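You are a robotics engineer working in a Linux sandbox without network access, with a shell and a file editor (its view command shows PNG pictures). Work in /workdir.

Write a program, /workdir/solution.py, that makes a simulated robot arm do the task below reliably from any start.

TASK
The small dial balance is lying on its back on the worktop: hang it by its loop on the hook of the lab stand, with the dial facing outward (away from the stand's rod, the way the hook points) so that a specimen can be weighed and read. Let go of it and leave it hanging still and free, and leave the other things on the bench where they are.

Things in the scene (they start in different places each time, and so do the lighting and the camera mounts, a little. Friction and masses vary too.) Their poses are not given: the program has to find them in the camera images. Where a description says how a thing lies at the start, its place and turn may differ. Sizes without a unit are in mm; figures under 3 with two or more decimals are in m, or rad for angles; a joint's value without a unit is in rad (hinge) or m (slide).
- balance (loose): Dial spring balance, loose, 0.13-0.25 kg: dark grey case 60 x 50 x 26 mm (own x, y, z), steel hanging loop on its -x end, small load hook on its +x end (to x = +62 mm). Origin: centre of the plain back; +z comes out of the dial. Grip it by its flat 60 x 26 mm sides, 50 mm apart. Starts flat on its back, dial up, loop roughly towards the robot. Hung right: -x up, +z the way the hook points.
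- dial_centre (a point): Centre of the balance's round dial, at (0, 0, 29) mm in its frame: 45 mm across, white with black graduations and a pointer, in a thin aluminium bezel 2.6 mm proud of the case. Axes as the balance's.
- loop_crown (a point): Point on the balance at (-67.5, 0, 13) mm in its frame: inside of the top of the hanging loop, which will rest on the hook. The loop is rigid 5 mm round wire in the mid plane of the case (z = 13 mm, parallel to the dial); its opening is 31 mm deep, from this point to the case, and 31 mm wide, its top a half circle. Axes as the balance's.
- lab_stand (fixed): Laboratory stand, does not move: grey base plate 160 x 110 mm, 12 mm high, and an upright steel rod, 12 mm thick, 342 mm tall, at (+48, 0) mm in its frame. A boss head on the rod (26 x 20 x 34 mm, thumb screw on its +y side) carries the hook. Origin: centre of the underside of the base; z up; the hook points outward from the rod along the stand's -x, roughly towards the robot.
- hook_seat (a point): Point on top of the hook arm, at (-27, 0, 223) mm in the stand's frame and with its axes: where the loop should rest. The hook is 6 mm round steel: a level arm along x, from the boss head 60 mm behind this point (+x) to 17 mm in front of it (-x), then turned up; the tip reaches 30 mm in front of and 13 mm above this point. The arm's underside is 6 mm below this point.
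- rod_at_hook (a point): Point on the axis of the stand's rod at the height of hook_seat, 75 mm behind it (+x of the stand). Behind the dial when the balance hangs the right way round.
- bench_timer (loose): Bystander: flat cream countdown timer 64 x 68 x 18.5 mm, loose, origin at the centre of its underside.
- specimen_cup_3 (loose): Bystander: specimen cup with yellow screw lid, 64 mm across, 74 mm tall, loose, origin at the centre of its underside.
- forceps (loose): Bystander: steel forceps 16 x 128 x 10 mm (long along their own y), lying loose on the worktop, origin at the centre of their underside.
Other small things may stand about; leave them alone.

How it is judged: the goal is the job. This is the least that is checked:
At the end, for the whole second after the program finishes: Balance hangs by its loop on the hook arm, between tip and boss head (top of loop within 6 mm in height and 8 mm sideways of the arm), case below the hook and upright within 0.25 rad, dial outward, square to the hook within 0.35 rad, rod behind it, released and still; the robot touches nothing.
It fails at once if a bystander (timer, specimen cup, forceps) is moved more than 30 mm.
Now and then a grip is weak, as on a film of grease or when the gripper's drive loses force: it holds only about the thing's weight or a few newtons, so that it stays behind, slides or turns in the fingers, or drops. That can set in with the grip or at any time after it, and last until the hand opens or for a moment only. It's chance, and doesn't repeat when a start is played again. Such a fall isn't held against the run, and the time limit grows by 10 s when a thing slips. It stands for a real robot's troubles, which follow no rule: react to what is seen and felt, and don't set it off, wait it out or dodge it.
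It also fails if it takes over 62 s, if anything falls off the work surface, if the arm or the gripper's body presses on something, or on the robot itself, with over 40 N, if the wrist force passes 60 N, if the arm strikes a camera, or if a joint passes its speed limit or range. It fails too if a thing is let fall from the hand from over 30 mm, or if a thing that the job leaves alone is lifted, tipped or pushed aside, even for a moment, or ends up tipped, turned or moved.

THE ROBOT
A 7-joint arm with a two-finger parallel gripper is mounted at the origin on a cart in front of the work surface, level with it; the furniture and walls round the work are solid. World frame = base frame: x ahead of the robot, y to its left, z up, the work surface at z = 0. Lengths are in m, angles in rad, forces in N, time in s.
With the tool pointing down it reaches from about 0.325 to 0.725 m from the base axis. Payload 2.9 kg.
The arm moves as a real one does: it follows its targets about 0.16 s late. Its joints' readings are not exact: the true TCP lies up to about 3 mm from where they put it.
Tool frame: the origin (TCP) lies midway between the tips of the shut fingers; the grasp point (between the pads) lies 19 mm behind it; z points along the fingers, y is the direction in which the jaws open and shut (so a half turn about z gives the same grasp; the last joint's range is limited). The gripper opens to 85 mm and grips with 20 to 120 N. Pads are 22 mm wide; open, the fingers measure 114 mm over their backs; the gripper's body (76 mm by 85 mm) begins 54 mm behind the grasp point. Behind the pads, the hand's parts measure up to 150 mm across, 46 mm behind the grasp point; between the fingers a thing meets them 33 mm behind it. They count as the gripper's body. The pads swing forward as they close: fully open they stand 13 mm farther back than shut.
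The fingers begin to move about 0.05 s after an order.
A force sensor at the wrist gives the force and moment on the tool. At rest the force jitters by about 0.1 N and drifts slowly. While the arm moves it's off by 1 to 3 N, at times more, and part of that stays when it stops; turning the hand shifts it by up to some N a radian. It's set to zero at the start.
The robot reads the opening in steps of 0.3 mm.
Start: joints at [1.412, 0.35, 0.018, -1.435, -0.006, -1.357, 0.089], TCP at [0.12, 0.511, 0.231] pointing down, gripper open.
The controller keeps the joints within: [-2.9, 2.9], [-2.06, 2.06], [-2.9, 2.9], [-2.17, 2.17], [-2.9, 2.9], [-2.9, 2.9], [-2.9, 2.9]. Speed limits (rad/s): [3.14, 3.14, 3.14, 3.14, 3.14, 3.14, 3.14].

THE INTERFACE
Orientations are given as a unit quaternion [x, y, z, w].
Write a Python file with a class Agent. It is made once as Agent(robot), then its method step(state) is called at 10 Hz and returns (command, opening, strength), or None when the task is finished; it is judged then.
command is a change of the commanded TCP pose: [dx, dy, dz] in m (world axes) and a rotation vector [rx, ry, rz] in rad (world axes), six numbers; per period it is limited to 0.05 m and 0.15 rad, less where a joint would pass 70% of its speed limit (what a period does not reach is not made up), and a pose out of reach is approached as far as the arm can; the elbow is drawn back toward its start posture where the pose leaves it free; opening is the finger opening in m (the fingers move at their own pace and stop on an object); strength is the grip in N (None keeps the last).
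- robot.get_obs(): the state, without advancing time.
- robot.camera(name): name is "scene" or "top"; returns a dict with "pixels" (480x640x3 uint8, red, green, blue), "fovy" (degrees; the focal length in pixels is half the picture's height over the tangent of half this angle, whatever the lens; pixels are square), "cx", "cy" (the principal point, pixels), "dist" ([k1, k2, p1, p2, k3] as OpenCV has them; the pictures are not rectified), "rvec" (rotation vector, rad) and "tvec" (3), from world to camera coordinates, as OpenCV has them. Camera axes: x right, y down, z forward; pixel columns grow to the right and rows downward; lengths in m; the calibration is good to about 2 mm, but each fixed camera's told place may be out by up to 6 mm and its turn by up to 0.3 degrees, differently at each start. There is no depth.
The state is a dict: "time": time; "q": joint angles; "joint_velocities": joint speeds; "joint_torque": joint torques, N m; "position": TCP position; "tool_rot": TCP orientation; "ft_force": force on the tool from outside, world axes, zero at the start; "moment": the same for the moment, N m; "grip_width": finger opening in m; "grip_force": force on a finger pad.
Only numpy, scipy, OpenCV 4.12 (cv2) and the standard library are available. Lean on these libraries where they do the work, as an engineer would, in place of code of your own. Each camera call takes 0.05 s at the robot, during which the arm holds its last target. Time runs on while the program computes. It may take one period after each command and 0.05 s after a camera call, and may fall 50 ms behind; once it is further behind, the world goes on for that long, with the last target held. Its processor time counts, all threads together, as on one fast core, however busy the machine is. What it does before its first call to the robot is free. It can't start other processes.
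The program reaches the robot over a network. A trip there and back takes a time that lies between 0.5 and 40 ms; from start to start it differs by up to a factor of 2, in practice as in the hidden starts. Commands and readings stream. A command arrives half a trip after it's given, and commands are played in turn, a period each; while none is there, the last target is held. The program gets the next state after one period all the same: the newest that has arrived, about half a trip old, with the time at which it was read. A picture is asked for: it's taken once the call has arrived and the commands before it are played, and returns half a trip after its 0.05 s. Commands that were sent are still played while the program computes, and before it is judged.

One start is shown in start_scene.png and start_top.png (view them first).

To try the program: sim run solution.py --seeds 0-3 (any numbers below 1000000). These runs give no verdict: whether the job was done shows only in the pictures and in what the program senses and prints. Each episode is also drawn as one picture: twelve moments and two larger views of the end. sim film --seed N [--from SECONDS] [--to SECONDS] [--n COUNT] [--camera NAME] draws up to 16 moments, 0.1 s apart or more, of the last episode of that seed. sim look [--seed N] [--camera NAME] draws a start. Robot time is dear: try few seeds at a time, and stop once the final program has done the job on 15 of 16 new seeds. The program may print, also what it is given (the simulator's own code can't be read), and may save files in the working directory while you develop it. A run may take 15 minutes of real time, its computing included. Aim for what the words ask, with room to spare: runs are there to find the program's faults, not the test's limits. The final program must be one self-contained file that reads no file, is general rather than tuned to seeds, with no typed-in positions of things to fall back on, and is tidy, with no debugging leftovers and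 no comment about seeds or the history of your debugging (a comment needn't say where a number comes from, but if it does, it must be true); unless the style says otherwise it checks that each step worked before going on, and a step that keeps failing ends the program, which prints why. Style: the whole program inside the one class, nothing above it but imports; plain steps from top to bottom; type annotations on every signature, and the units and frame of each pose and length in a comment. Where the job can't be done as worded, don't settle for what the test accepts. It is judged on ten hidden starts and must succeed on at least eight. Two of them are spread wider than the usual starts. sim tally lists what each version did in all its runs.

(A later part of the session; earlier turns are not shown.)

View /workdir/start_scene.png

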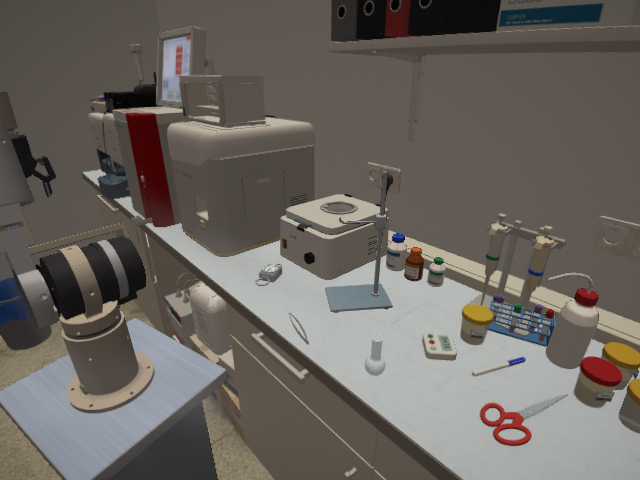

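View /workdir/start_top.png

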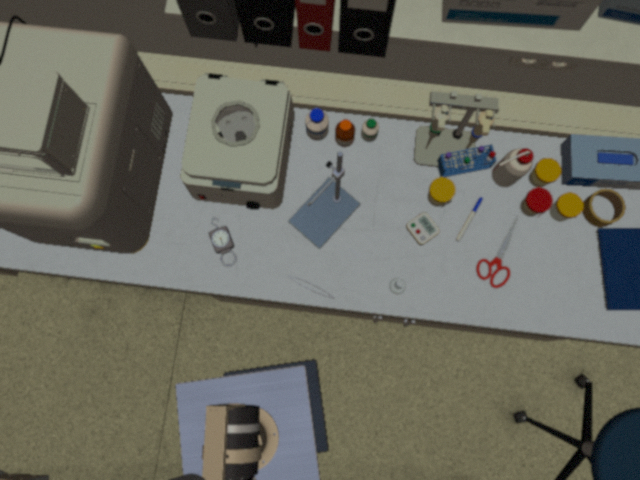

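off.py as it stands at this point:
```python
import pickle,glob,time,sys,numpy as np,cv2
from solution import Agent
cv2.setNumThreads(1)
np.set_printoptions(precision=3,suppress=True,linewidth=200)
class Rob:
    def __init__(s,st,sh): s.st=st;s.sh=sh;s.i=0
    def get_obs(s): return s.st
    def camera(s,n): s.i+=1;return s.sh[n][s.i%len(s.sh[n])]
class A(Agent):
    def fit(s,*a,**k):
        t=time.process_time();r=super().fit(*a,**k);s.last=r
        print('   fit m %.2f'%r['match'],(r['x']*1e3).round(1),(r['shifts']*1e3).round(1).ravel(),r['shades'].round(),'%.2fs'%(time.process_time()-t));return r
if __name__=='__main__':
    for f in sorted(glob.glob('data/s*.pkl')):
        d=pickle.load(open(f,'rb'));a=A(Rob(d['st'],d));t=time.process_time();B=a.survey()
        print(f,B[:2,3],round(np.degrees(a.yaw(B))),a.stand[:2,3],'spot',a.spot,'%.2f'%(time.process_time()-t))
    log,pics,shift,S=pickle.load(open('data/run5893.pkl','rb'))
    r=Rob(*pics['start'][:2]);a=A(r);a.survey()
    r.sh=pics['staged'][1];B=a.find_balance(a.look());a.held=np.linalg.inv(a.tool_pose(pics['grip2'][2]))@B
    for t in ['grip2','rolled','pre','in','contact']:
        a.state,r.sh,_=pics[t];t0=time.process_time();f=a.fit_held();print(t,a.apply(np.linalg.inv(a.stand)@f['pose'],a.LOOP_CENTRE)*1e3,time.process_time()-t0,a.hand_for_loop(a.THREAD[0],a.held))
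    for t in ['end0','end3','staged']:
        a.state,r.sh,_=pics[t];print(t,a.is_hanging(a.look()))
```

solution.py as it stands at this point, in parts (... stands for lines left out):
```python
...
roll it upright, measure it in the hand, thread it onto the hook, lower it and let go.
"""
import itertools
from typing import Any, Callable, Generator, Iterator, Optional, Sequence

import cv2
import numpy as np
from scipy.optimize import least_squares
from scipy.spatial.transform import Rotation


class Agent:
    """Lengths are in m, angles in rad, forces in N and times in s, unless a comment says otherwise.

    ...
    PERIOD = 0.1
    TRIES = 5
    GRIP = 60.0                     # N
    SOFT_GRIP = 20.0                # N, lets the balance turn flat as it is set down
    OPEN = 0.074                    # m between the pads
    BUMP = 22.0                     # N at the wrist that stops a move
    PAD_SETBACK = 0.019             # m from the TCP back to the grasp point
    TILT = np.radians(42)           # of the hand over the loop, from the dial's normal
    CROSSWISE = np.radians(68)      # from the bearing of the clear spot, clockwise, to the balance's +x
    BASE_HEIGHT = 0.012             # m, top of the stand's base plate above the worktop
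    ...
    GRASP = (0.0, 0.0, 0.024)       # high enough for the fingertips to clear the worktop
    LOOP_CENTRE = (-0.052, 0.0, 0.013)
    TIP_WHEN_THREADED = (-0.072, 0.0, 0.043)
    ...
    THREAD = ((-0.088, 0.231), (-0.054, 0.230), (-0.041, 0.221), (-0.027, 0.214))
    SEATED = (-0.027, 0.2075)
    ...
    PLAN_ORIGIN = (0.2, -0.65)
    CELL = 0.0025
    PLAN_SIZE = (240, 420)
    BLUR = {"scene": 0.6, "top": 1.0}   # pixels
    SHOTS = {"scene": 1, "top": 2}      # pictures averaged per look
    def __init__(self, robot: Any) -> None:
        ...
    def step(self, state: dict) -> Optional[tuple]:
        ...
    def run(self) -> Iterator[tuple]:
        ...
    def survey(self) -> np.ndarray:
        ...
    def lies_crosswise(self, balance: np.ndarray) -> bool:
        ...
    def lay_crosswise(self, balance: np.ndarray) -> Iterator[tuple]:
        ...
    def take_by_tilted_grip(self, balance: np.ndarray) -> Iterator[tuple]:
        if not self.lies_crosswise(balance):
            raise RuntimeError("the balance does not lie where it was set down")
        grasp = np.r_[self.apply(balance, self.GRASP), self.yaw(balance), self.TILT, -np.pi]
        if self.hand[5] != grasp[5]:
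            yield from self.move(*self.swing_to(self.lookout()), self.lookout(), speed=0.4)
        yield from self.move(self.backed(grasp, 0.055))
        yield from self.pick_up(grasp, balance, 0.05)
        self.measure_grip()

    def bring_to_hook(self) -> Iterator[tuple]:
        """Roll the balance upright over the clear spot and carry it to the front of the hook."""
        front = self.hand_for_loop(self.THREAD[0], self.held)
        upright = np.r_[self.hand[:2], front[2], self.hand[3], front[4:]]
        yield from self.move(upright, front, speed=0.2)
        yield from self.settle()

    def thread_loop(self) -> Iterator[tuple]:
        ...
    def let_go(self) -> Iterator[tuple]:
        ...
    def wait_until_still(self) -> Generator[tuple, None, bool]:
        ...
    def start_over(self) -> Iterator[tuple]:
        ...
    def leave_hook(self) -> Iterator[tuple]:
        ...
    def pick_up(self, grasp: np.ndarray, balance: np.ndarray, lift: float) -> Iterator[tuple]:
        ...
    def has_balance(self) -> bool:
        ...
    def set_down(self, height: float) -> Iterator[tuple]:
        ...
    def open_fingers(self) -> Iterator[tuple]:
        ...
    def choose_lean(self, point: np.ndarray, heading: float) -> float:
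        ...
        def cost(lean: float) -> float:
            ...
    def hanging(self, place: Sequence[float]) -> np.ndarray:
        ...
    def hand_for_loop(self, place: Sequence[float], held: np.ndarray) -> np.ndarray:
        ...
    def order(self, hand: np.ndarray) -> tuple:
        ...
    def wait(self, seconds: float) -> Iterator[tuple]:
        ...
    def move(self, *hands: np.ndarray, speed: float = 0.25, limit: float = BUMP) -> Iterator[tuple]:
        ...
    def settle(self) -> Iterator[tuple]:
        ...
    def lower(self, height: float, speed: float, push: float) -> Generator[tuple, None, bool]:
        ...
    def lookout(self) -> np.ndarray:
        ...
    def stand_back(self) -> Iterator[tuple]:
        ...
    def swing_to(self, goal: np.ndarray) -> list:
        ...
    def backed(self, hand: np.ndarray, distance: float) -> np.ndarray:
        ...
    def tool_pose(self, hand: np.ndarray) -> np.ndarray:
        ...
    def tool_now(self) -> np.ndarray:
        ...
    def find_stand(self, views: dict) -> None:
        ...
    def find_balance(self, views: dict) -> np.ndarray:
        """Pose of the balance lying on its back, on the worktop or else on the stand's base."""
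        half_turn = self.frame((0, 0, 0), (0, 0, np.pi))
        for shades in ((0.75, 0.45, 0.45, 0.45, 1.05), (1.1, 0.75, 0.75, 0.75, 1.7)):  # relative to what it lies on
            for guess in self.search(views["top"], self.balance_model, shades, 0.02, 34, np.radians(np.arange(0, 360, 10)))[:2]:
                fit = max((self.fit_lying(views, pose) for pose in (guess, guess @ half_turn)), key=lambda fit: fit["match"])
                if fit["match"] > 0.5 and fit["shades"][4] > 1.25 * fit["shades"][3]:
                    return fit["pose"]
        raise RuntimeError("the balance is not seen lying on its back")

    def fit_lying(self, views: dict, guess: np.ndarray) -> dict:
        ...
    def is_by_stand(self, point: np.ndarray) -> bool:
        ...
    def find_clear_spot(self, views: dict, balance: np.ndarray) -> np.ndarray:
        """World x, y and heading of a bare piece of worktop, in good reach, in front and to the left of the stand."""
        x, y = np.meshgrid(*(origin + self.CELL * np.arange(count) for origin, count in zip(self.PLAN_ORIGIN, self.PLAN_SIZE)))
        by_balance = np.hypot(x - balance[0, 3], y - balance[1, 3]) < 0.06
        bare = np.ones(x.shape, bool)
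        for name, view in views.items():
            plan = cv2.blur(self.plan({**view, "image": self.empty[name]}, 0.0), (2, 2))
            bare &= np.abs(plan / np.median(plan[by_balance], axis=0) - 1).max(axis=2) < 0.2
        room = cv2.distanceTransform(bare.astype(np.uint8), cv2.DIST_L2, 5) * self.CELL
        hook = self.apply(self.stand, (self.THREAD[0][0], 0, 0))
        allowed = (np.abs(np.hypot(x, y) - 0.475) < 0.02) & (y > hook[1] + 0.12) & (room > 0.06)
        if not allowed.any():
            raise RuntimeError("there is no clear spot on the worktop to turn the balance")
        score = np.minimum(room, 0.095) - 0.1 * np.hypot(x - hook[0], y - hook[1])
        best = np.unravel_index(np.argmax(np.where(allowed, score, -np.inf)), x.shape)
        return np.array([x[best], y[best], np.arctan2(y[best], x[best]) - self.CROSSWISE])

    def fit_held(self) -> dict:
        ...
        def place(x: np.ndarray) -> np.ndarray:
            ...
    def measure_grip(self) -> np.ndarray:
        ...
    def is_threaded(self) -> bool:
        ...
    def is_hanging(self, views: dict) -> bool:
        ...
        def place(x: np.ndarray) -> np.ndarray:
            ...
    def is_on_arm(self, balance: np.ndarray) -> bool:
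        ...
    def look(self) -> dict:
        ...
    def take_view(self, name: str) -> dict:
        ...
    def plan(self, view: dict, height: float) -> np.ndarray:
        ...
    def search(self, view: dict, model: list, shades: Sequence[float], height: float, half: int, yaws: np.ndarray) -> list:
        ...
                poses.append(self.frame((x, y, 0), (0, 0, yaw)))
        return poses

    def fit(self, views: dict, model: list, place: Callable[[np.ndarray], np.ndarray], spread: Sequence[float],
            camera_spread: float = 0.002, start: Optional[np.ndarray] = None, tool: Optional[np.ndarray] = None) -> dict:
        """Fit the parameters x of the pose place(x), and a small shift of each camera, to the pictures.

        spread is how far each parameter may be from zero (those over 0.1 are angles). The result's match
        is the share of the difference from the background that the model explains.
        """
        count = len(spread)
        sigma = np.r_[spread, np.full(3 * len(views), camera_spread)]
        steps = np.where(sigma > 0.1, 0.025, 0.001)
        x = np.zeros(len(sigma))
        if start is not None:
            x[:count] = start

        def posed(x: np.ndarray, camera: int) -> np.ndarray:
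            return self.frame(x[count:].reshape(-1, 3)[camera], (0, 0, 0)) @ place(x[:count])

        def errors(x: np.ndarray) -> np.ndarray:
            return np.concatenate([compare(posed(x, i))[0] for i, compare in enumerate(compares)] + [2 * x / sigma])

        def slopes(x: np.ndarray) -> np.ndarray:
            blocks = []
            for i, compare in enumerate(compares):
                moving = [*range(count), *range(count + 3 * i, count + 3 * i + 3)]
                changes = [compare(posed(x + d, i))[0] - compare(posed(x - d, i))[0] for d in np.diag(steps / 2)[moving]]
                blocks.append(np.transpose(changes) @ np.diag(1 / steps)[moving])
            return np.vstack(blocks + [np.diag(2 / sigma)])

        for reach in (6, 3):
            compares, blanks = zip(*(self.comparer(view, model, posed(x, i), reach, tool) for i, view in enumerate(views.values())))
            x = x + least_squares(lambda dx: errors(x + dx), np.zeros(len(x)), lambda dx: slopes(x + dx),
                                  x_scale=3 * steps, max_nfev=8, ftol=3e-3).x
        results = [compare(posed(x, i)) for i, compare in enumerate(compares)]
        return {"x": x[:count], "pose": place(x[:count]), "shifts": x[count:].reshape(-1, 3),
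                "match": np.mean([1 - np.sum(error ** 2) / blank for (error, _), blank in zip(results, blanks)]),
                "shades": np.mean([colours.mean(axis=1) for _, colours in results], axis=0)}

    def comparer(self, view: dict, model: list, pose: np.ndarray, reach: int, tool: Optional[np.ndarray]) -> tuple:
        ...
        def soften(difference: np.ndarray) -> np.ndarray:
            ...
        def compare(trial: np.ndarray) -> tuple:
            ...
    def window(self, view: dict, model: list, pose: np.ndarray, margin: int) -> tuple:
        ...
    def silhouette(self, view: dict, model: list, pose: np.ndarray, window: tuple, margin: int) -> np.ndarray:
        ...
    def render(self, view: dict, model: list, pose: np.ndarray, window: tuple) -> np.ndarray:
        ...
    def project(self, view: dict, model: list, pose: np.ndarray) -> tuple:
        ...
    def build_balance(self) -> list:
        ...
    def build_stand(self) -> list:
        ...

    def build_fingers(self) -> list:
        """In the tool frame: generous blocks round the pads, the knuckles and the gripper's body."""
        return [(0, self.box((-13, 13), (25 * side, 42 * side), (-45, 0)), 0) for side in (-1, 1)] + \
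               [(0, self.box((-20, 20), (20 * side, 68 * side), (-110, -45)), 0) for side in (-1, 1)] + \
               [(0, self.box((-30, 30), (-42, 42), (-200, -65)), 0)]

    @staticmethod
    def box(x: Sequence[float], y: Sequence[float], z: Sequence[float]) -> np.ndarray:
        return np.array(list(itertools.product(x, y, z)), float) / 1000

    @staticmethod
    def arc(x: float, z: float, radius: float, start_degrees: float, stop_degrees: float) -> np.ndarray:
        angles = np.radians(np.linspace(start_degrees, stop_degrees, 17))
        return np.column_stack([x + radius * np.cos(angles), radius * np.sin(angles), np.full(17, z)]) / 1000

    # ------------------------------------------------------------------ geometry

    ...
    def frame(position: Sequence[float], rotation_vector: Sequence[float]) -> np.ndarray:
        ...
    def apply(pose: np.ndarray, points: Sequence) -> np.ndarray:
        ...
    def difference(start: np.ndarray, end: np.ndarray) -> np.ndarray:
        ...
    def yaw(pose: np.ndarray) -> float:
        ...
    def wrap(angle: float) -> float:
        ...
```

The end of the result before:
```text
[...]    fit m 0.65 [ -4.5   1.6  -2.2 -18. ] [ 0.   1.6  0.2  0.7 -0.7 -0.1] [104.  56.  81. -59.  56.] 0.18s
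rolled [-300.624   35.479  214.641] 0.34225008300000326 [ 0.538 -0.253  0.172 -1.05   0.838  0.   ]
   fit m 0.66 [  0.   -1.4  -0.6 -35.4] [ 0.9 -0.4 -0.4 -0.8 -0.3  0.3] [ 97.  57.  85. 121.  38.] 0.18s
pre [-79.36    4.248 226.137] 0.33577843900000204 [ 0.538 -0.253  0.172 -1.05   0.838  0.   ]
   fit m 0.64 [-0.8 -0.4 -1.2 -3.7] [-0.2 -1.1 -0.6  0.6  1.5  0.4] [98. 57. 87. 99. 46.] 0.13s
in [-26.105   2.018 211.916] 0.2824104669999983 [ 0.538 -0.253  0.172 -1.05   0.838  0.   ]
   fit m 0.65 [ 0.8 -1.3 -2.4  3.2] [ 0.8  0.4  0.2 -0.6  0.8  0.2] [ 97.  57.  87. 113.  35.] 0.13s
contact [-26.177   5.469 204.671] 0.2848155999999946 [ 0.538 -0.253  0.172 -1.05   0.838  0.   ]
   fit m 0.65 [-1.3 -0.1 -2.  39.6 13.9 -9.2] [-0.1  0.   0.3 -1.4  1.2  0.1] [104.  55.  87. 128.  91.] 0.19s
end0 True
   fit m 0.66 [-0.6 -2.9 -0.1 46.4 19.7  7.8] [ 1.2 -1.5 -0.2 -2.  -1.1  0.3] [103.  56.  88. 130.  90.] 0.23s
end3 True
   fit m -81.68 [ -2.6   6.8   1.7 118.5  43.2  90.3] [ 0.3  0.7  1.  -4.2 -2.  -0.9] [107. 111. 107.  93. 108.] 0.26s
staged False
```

```bash
cd /workdir; python3 - <<'E'
s=open('solution.py').read()
def rep(a,b):
    global s
    assert s.count(a)==1,a
    s=s.replace(a,b)
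a=s.index("        def slopes(x");b=s.index("        for reach in (6, 3)")
s=s[:a]+'''        def slopes(x: np.ndarray) -> np.ndarray:
            # A camera sees shifts across its line of sight and turns; how x brings those about is known exactly.
            blocks = []
            for i, (compare, view) in enumerate(zip(compares, views.values())):
                pose = posed(x, i)
                sight = pose[:3, 3] - np.linalg.inv(view["pose"])[:3, 3]
                probes = block_diag(0.001 * null_space([sight]).T, 0.015 * np.eye(3))
                changes = [compare(self.nudged(pose, probe / 2))[0] - compare(self.nudged(pose, -probe / 2))[0] for probe in probes]
                motions = [self.difference(pose, posed(x + dx, i)) / 1e-4 for dx in 1e-4 * np.eye(len(x))]
                blocks.append((motions @ np.linalg.pinv(probes) @ changes).T)
            return np.vstack(blocks + [np.diag(2 / sigma)])

'''+s[b:]
rep("        steps = np.where(sigma > 0.1, 0.025, 0.001)\n","")
rep("x_scale=3 * steps,","x_scale=np.where(sigma > 0.1, 0.1, 0.004),")
rep("from scipy.optimize","from scipy.linalg import block_diag, null_space\nfrom scipy.optimize")
rep('''    @staticmethod
    def apply(''','''    def nudged(self, pose: np.ndarray, change: np.ndarray) -> np.ndarray:
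        """The pose after a shift and a turn about its own origin, both in world axes."""
        return self.frame(pose[:3, 3] + change[:3], change[3:]) @ self.frame(-pose[:3, 3], (0, 0, 0)) @ pose

    @staticmethod
    def apply(''')
rep('''        return {"x": x[:count], "pose": place(x[:count]), "shifts": x[count:].reshape(-1, 3),
                "match": np.mean([1 - np.sum(error ** 2) / blank for (error, _), blank in zip(results, blanks)]),
''','''        gains = np.subtract(blanks, [np.sum(error ** 2) for error, _ in results])
        return {"x": x[:count], "pose": place(x[:count]), "shifts": x[count:].reshape(-1, 3),
                "gain": gains.sum(), "match": np.mean(gains / blanks),
''')
rep('''The result's match
        is the share of the difference from the background that the model explains.''','''The result's gain
        is how much of the difference from the background the model explains, and its match is that as a share.''')
rep('key=lambda fit: fit["match"])','key=lambda fit: fit["gain"])')
rep("        yield from self.pick_up(grasp, balance, 0.05)\n        self.measure_grip()\n","        yield from self.pick_up(grasp, balance, 0.03)\n")
rep("(np.abs(np.hypot(x, y) - 0.475) < 0.02)","(np.abs(np.hypot(x, y) - 0.46) < 0.018)")
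rep("np.minimum(room, 0.095) - 0.1 * np","np.minimum(room, 0.11) - 0.06 * np")
rep('''        yield from self.move(upright, front, speed=0.2)
''','''        raised = self.hand + (0, 0, 0.04, 0, 0, 0)
        inside = (upright + 2 * front) / 3  # no farther from the robot than the clear spot
        inside[:2] *= min(1.0, np.linalg.norm(upright[:2]) / np.linalg.norm(inside[:2]))
        yield from self.move(raised, upright, inside, front, speed=0.2)
''')
open('solution.py','w').write(s)
E
sed -i "s/'   fit m %.2f'%r\['match'\]/'   fit m %.2f g %d'%(r['match'],r['gain'])/" off.py
OMP_NUM_THREADS=1 OPENBLAS_NUM_THREADS=1 python3 off.py | cut -c1-130
```

```text
   fit m 0.85 g 11951 [ 0.1  0.7 -2.9] [-0.1 -1.  -0.8  0.1  1.1 -0.1] [ 94. 114.  74. 104. 107.] 0.37s
   fit m 0.68 g 1654 [2.  1.4 6.4] [-0.2  2.3  3.1  0.2 -2.3 -0.4] [119.  81.  68. 107. 168.] 0.17s
   fit m 0.68 g 1645 [-2.8 -1.4 14.5] [ 0.2  2.5  4.  -0.2 -2.5 -0.6] [167.  72.  23. 112. 165.] 0.19s
data/s000.pkl [0.544 0.1  ] 30 [ 0.588 -0.337] spot [ 0.45  -0.088 -1.379] 1.66
   fit m 0.86 g 15413 [ 4.8 -2.2 47.8] [ 2.4 -4.9  0.9 -2.4  4.8 -1. ] [117.  92.  64.  99.  92.] 0.61s
   fit m 0.73 g 1905 [ 0.   1.8 40. ] [-0.2  0.6  0.5  0.1 -0.5 -0.1] [102.  80.  66.  91. 150.] 0.13s
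   fit m 0.65 g 1665 [-0.8 -2.4 47.3] [ 0.5  0.9  2.  -0.5 -0.9 -0.3] [153.  67.  33.  99. 151.] 0.15s
data/s001.pkl [0.495 0.029] 12 [ 0.548 -0.345] spot [ 0.438 -0.175 -1.567] 1.83
   fit m 0.87 g 12890 [-3.1 -0.7 40.1] [-2.3  1.5 -2.7  2.3 -1.4  0.8] [ 94. 106.  72.  99.  98.] 0.42s
   fit m 0.72 g 1899 [  0.9   2.8 -25.9] [-0.3  1.2  1.2  0.3 -1.2 -0.1] [104.  56.  66.  99. 147.] 0.14s
   fit m 0.64 g 1589 [ -1.8  -3.4 -10.3] [ 0.3  1.6  2.7 -0.3 -1.6 -0.4] [150.  58. -78. 110. 147.] 0.17s
data/s002.pkl [0.491 0.053] -1 [ 0.575 -0.343] spot [ 0.455 -0.047 -1.291] 1.62
   fit m 0.86 g 13703 [ -3.4   2.5 -16.4] [-1.2  3.   0.4  1.2 -2.9  0.4] [ 72. 106.  65.  98.  94.] 0.45s
   fit m 0.69 g 1824 [ 0.3  1.4 28.7] [-0.2  0.1 -0.2  0.3  0.   0.1] [111.  69.  51. 104. 167.] 0.13s
   fit m 0.60 g 1517 [-0.4 -2.1 24.9] [ 0.2  0.1  0.3 -0.2 -0.1 -0. ] [153.  66.  36. 107. 168.] 0.13s
data/s003.pkl [0.446 0.024] -28 [ 0.517 -0.291] spot [ 0.44 -0.1  -1.41] 1.61
   fit m 0.86 g 12635 [ 0.4 -0.3 35.1] [ 1.2 -1.9  0.7 -1.2  1.9 -0.5] [117. 111.  64.  96. 102.] 0.34s
   fit m 0.71 g 1880 [ -0.    2.7 -46.1] [-1.   1.1  0.1  1.  -1.1  0. ] [109.  68.  66. 106. 162.] 0.17s
   fit m 0.62 g 1643 [ -0.3  -3.1 -56.1] [-0.6  1.3  0.9  0.6 -1.3 -0.1] [155.  66. -69. 112. 162.] 0.17s
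data/s004.pkl [0.495 0.033] -13 [ 0.56  -0.343] spot [ 0.443 -0.088 -1.382] 1.58
   fit m 0.85 g 15255 [-0.2  0.6 32.1] [-0.3  0.7  0.1  0.3 -0.6  0.1] [118.  95.  65.  98.  94.] 0.31s
   fit m 0.71 g 1893 [-1.6  1.8 38.3] [-0.9  0.5 -0.6  0.9 -0.5  0.1] [111.  68.  50. 109. 157.] 0.18s
   fit m 0.59 g 1449 [ 1.8 -2.5 49.6] [-0.2  0.6  0.4  0.2 -0.6 -0. ] [154.  64.  60. 114. 158.] 0.15s
data/s005.pkl [ 0.452 -0.065] -38 [ 0.488 -0.257] spot [ 0.445 -0.052 -1.304] 1.53
   fit m 0.82 g 12291 [ -1.9   1.3 -20.3] [-0.1  1.6  0.8  0.1 -1.6  0.1] [139.  94.  71.  95.  89.] 0.36s
   fit m 0.73 g 1700 [  2.3   2.8 -49. ] [ 1.7  1.8  4.8 -1.7 -1.8 -0.8] [105.  63.  69.  97. 136.] 0.23s
   fit m 0.65 g 1553 [ -3.   -2.9 -89.3] [ 2.   2.2  5.7 -2.  -2.1 -1. ] [146.  66.  39. 101. 137.] 0.25s
data/s006.pkl [0.532 0.078] 7 [ 0.562 -0.303] spot [ 0.443 -0.115 -1.441] 1.73
   fit m 0.84 g 13571 [-0.5 -0.9  9. ] [-0.1 -0.9 -0.8  0.1  0.9 -0. ] [109. 102.  65.  96.  95.] 0.31s
   fit m 0.73 g 1911 [ 1.3  0.8 47.9] [ 0.4  0.5  1.3 -0.4 -0.5 -0.2] [102.  66.  75. 100. 164.] 0.13s
   fit m 0.65 g 1556 [-2.  -0.9 43.2] [ 0.9  0.7  2.2 -0.9 -0.7 -0.3] [153.  71.  29. 104. 165.] 0.16s
data/s007.pkl [0.469 0.051] 13 [ 0.529 -0.275] spot [ 0.453 -0.03  -1.253] 1.48
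   fit m 0.86 g 14080 [  0.8   0.6 -25.6] [ 1.5 -0.7  1.9 -1.4  0.7 -0.5] [112. 103.  75. 108. 106.] 0.39s
   fit m 0.69 g 1724 [  0.9   2.5 125.4] [ 0.4  0.4  1.  -0.4 -0.5 -0.1] [130.  69.  76. 128. 161.] 0.18s
   fit m 0.63 g 1553 [-1.  -2.3 87.3] [ 0.4  0.1  0.6 -0.3 -0.1 -0.1] [157.  73.  40. 125. 161.] 0.18s
data/s008.pkl [ 0.49  -0.141] -23 [ 0.546 -0.363] spot [ 0.455 -0.027 -1.247] 1.66
   fit m 0.86 g 13920 [ -0.8  -0.2 -34.5] [-1.5  1.1 -1.6  1.5 -1.   0.5] [ 96. 100.  66.  95.  92.] 0.37s
   fit m 0.68 g 1407 [ 1.4  1.6 32.1] [-1.1  1.9  1.   1.1 -1.9 -0.1] [106.  78.  77.  99. 168.] 0.12s
   fit m 0.62 g 1188 [-1.7 -1.6 27.3] [-0.9  2.1  1.6  0.9 -2.1 -0.2] [162.  78.   0. 100. 166.] 0.13s
data/s009.pkl [0.518 0.062] 42 [ 0.552 -0.315] spot [ 0.46  -0.03  -1.252] 1.52
   fit m 0.86 g 13621 [  1.3   1.4 -35.8] [ 1.9 -0.7  2.7 -1.9  0.6 -0.6] [126.  99.  78. 104. 111.] 0.42s
   fit m 0.76 g 1724 [-0.1  0.4 82. ] [-0.4  0.9  0.2  0.4 -0.9  0.1] [113.  91.  88. 101. 146.] 0.16s
   fit m 0.67 g 1451 [-0.2 -0.4 77.8] [-0.1  1.2  0.9  0.1 -1.2  0. ] [156.  86.   0. 102. 145.] 0.15s
data/s010.pkl [ 0.47  -0.197] 35 [ 0.564 -0.365] spot [ 0.468 -0.008 -1.203] 1.65
   fit m 0.87 g 14992 [ 0.4  0.9 14.8] [ 0.6 -0.5  0.7 -0.6  0.5 -0.2] [104.  89.  74.  96.  93.] 0.56s
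   fit m 0.69 g 1833 [-0.1  0.7 -4.7] [ 0.1  0.2  0.4 -0.1 -0.2 -0. ] [105.  57.  45.  92. 139.] 0.13s
   fit m 0.62 g 1639 [-0.4 -1.1  1.8] [ 0.6  0.1  0.9 -0.6 -0.1 -0.1] [138.  50. -88.  96. 139.] 0.16s
data/s011.pkl [0.473 0.001] -10 [ 0.511 -0.415] spot [ 0.445 -0.037 -1.271] 1.77
   fit m 0.84 g 12882 [  1.5  -1.8 -24.8] [-0.1 -2.5 -1.7  0.1  2.4 -0.1] [ 98. 111.  70. 105. 104.] 0.43s
   fit m 0.69 g 1749 [ 0.5  0.9 63.3] [-0.6  0.4 -0.3  0.6 -0.4  0.1] [121.  62.  52. 109. 171.] 0.19s
   fit m 0.63 g 1529 [-1.  -1.5 75.6] [ 0.   0.5  0.6 -0.  -0.5 -0.1] [157.  56.  45. 117. 171.] 0.16s
data/s012.pkl [0.483 0.018] -16 [ 0.542 -0.305] spot [ 0.448 -0.065 -1.331] 1.74
   fit m 0.85 g 12517 [-0.8 -1.7 21.4] [-1.8 -0.7 -3.1  1.7  0.7  0.4] [82. 98. 75. 96. 98.] 0.45s
   fit m 0.70 g 1725 [ -0.7   1.7 -70.5] [-0.8  1.1  0.6  0.8 -1.1 -0.1] [103.  65.  24.  87. 135.] 0.19s
   fit m 0.62 g 1432 [  0.9  -1.9 -42.2] [-0.7  1.6  1.3  0.7 -1.6 -0.2] [135.  64. 105.  90. 135.] 0.16s
data/s013.pkl [0.473 0.084] -44 [ 0.566 -0.323] spot [ 0.453 -0.113 -1.431] 1.70
   fit m 0.86 g 13338 [ 2.9 -0.4 13. ] [ 1.2 -1.4  1.1 -1.2  1.4 -0.5] [107. 100.  75. 105.  99.] 0.54s
   fit m 0.68 g 1655 [ 0.9  0.6 25.9] [ 0.1  1.2  1.9 -0.1 -1.2 -0.3] [110.  92.  83.  94. 161.] 0.11s
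   fit m 0.66 g 1547 [-1.4 -0.6 24.2] [ 0.3  1.4  2.5 -0.3 -1.4 -0.4] [160.  84.   0.  94. 156.] 0.15s
data/s014.pkl [0.543 0.109] 41 [ 0.575 -0.335] spot [ 0.45  -0.042 -1.281] 1.71
   fit m 0.87 g 15333 [ 0.8 -3.3 16.8] [-1.  -3.3 -3.3  1.   3.3 -0.1] [112.  95.  76. 111.  96.] 0.56s
   fit m 0.68 g 1664 [ 0.  -0.4 41. ] [ 0.   0.5  0.4 -0.  -0.5 -0. ] [119.  74.  75. 107. 161.] 0.10s
   fit m 0.63 g 1455 [-0.6 -0.3 77.1] [ 0.6  1.   1.6 -0.6 -1.  -0.1] [154.  73.  32. 113. 162.] 0.18s
data/s015.pkl [ 0.445 -0.213] -8 [ 0.495 -0.362] spot [ 0.45  -0.057 -1.314] 1.76
   fit m 0.83 g 13329 [ -2.7   1.7 -37. ] [-0.1  1.8  1.1  0.1 -1.8  0.1] [107. 110.  67. 110.  92.] 0.53s
   fit m 0.67 g 1579 [-0.  -0.7 61.4] [ 0.2 -0.2  0.  -0.2  0.2 -0. ] [118.  98.  69. 101. 168.] 0.16s
   fit m 0.63 g 1391 [-0.7  0.8 70.4] [ 0.6  0.2  0.9 -0.6 -0.2 -0.1] [173.  74.   0. 104. 166.] 0.14s
data/s016.pkl [ 0.458 -0.086] 34 [ 0.519 -0.302] spot [ 0.432 -0.1   -1.414] 1.77
   fit m 0.82 g 13138 [  1.2   0.4 -27.3] [-0.1 -0.7 -0.5  0.1  0.7 -0. ] [138. 100.  70.  94.  96.] 0.44s
   fit m 0.70 g 1674 [ 1.6 -0.5 39.9] [ 1.8  0.7  3.1 -1.7 -0.7 -0.4] [103.  77.  72.  92. 146.] 0.15s
   fit m 0.61 g 1375 [-1.8  0.6 38.7] [ 2.   0.8  3.4 -1.9 -0.8 -0.4] [149.  73.  15.  92. 145.] 0.20s
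data/s017.pkl [ 0.452 -0.077] 22 [ 0.539 -0.373] spot [ 0.44  -0.068 -1.339] 1.74
   fit m 0.85 g 13866 [ 4.6 -1.8 37.3] [ 1.1 -4.5 -1.6 -1.1  4.4 -0.4] [114. 107.  77. 101. 101.] 0.51s
   fit m 0.72 g 1663 [  0.8   1.3 -47.2] [-0.   0.9  1.2 -0.  -0.9 -0.2] [110.  89.  82. 102. 153.] 0.15s
   fit m 0.68 g 1469 [ -1.3  -1.3 -39.5] [ 0.3  1.1  1.9 -0.3 -1.1 -0.3] [163.  83.  21. 103. 151.] 0.14s
data/s018.pkl [0.513 0.052] 27 [ 0.493 -0.27 ] spot [ 0.445 -0.073 -1.348] 1.74
   fit m 0.85 g 14380 [-1.6 -3.8 27.5] [-2.6 -2.1 -4.9  2.5  2.1  0.5] [113.  90.  67. 100. 101.] 0.60s
   fit m 0.68 g 1956 [-0.8  3.4 -6. ] [-0.2  1.6  2.1  0.2 -1.6 -0.4] [114.  59.  57. 103. 147.] 0.16s
   fit m 0.68 g 1850 [  0.6  -3.5 -14.5] [ 0.1  1.5  2.4 -0.1 -1.5 -0.4] [143.  60. -67. 103. 148.] 0.15s
data/s019.pkl [0.456 0.141] 10 [ 0.521 -0.326] spot [ 0.458 -0.02  -1.231] 1.87
   fit m 0.78 g 12103 [  1.3   1.  -46.7] [ 1.   0.8  2.2 -1.  -0.8 -0.2] [108.  87.  89. 127. 109.] 0.53s
   fit m 0.65 g 1557 [  0.4  -0.3 -21.5] [ 0.6 -0.   0.8 -0.6  0.  -0.1] [118.  74.  75.  82. 146.] 0.11s
   fit m 0.64 g 1566 [ -0.7   0.3 -23.9] [ 0.5  0.5  1.3 -0.5 -0.5 -0.2] [142.  77. -36.  83. 146.] 0.16s
data/s020.pkl [ 0.498 -0.072] -131 [ 0.577 -0.29 ] spot [ 0.432 -0.108 -1.43 ] 1.75
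   fit m 0.86 g 14096 [ 3.8 -0.5 38.5] [ 0.7 -1.9  0.1 -0.7  1.9 -0.4] [92. 99. 60. 89. 86.] 0.45s
   fit m 0.72 g 1834 [ -2.    2.5 -31.2] [-0.6  1.7  1.3  0.7 -1.7 -0.2] [ 99.  70. -84.  96. 156.] 0.17s
   fit m 0.60 g 1438 [ 2.4 -2.8  2.7] [-0.5  1.9  1.7  0.5 -1.9 -0.2] [146.  66.  91.  97. 157.] 0.15s
data/s021.pkl [0.483 0.036] -42 [ 0.547 -0.371] spot [ 0.453 -0.088 -1.378] 1.71
   fit m 0.83 g 11684 [-4.9 -0.6  9.2] [-2.9  2.  -2.9  2.8 -1.9  0.7] [104. 103.  72. 104.  93.] 0.57s
   fit m 0.71 g 1716 [ 0.6  0.4 26.4] [ 0.   0.6  0.9  0.  -0.7 -0.1] [112.  61.  66.  99. 161.] 0.12s
   fit m 0.68 g 1562 [-1.  -0.2 28.8] [ 0.4  0.5  1.3 -0.4 -0.5 -0.2] [145.  66.  27.  99. 162.] 0.13s
data/s022.pkl [0.501 0.073] 12 [ 0.536 -0.257] spot [ 0.445 -0.057 -1.315] 1.75
   fit m 0.88 g 15169 [-3.6  0.8 47.7] [-0.   2.1  1.1 -0.  -2.   0.2] [113.  95.  82.  95. 111.] 0.45s
   fit m 0.71 g 1763 [ -1.4   2.5 -53. ] [-1.1  1.3  0.4  1.1 -1.2 -0. ] [106.  66.  62. 102. 156.] 0.15s
   fit m 0.60 g 1452 [  1.   -3.  -67.2] [-0.5  1.3  1.2  0.5 -1.2 -0.1] [147.  63.  87. 107. 156.] 0.17s
data/s023.pkl [0.475 0.09 ] -23 [ 0.529 -0.384] spot [ 0.45  -0.062 -1.325] 1.66
   fit m 0.84 g 11952 [ 0.1  0.7 -2.9] [-0.1 -1.  -0.8  0.1  1.  -0.1] [ 94. 114.  75. 104. 107.] 0.30s
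   fit m 0.68 g 1651 [ 2.1  1.4 15.5] [-0.2  2.3  3.1  0.2 -2.3 -0.4] [119.  80.  68. 107. 168.] 0.17s
   fit m 0.68 g 1649 [-2.7 -1.4  9.3] [ 0.3  2.5  4.2 -0.3 -2.5 -0.6] [166.  73.  24. 113. 165.] 0.18s
   fit m 0.70 g 1849 [ -1.    0.7 -37.2] [-0.3  1.6  1.5  0.3 -1.6 -0.1] [115.  78.  76.  97. 175.] 0.15s
   fit m 0.62 g 1591 [  1.   -0.9 -22.4] [-0.1  1.6  1.8  0.2 -1.6 -0.2] [151.  74. 118.  98. 175.] 0.14s
   fit m 0.70 g 384 [ 1.6  1.7  5.1 71.4] [-1.   1.1 -0.   1.1 -1.1  0.1] [114.  60.   2. 124.  80.] 0.18s
grip2 [-375.739   38.101   21.745] 0.3415599329999992 [ 0.539 -0.251  0.168 -1.05   0.838  0.   ]
   fit m 0.65 g 825 [ -2.    1.4  -1.1 -23.9] [-0.6  0.7 -0.   0.5 -0.7  0. ] [104.  54.  80. -69.  58.] 0.10s
rolled [-300.146   34.397  215.74 ] 0.2575191580000009 [ 0.539 -0.251  0.168 -1.05   0.838  0.   ]
   fit m 0.66 g 694 [  4.6  -2.2   0.1 -30.6] [ 0.2 -0.5  0.  -0.2  0.5 -0.1] [ 95.  55.  86. 124.  26.] 0.10s
pre [-79.079   3.765 225.217] 0.26359017400000084 [ 0.539 -0.251  0.168 -1.05   0.838  0.   ]
   fit m 0.65 g 670 [ 5.  -4.  -0.5 -7.5] [ 0.4 -0.9  0.1 -0.3  1.  -0.2] [97. 57. 86. 99. 33.] 0.12s
in [-25.336   4.297 209.639] 0.2794676850000002 [ 0.539 -0.251  0.168 -1.05   0.838  0.   ]
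   fit m 0.65 g 675 [ 4.3 -2.9 -0.8 -1.2] [ 0.2 -0.5  0.  -0.1  0.6 -0.1] [ 98.  57.  87. 115.  29.] 0.10s
contact [-26.353   5.78  204.752] 0.25833187899999643 [ 0.539 -0.251  0.168 -1.05   0.838  0.   ]
   fit m 0.65 g 1329 [-1.4 -0.6 -1.  36.4 20.1  7. ] [ 0.4 -0.7  0.4 -0.3  0.7 -0.2] [103.  56.  88. 128.  91.] 0.16s
end0 True
   fit m 0.65 g 1344 [-1.3 -0.3 -1.4 43.6 13.2  3.9] [ 0.5 -0.7  0.4 -0.4  0.7 -0.2] [104.  56.  87. 128.  90.] 0.14s
end3 True
   fit m -80.71 g -544 [ -5.9  11.4   4.3 121.6  35.5  45. ] [ 0.7 -0.1  1.6 -2.4 -0.8 -0.7] [110. 111. 105.  96. 106.] 0.15s
staged False
```

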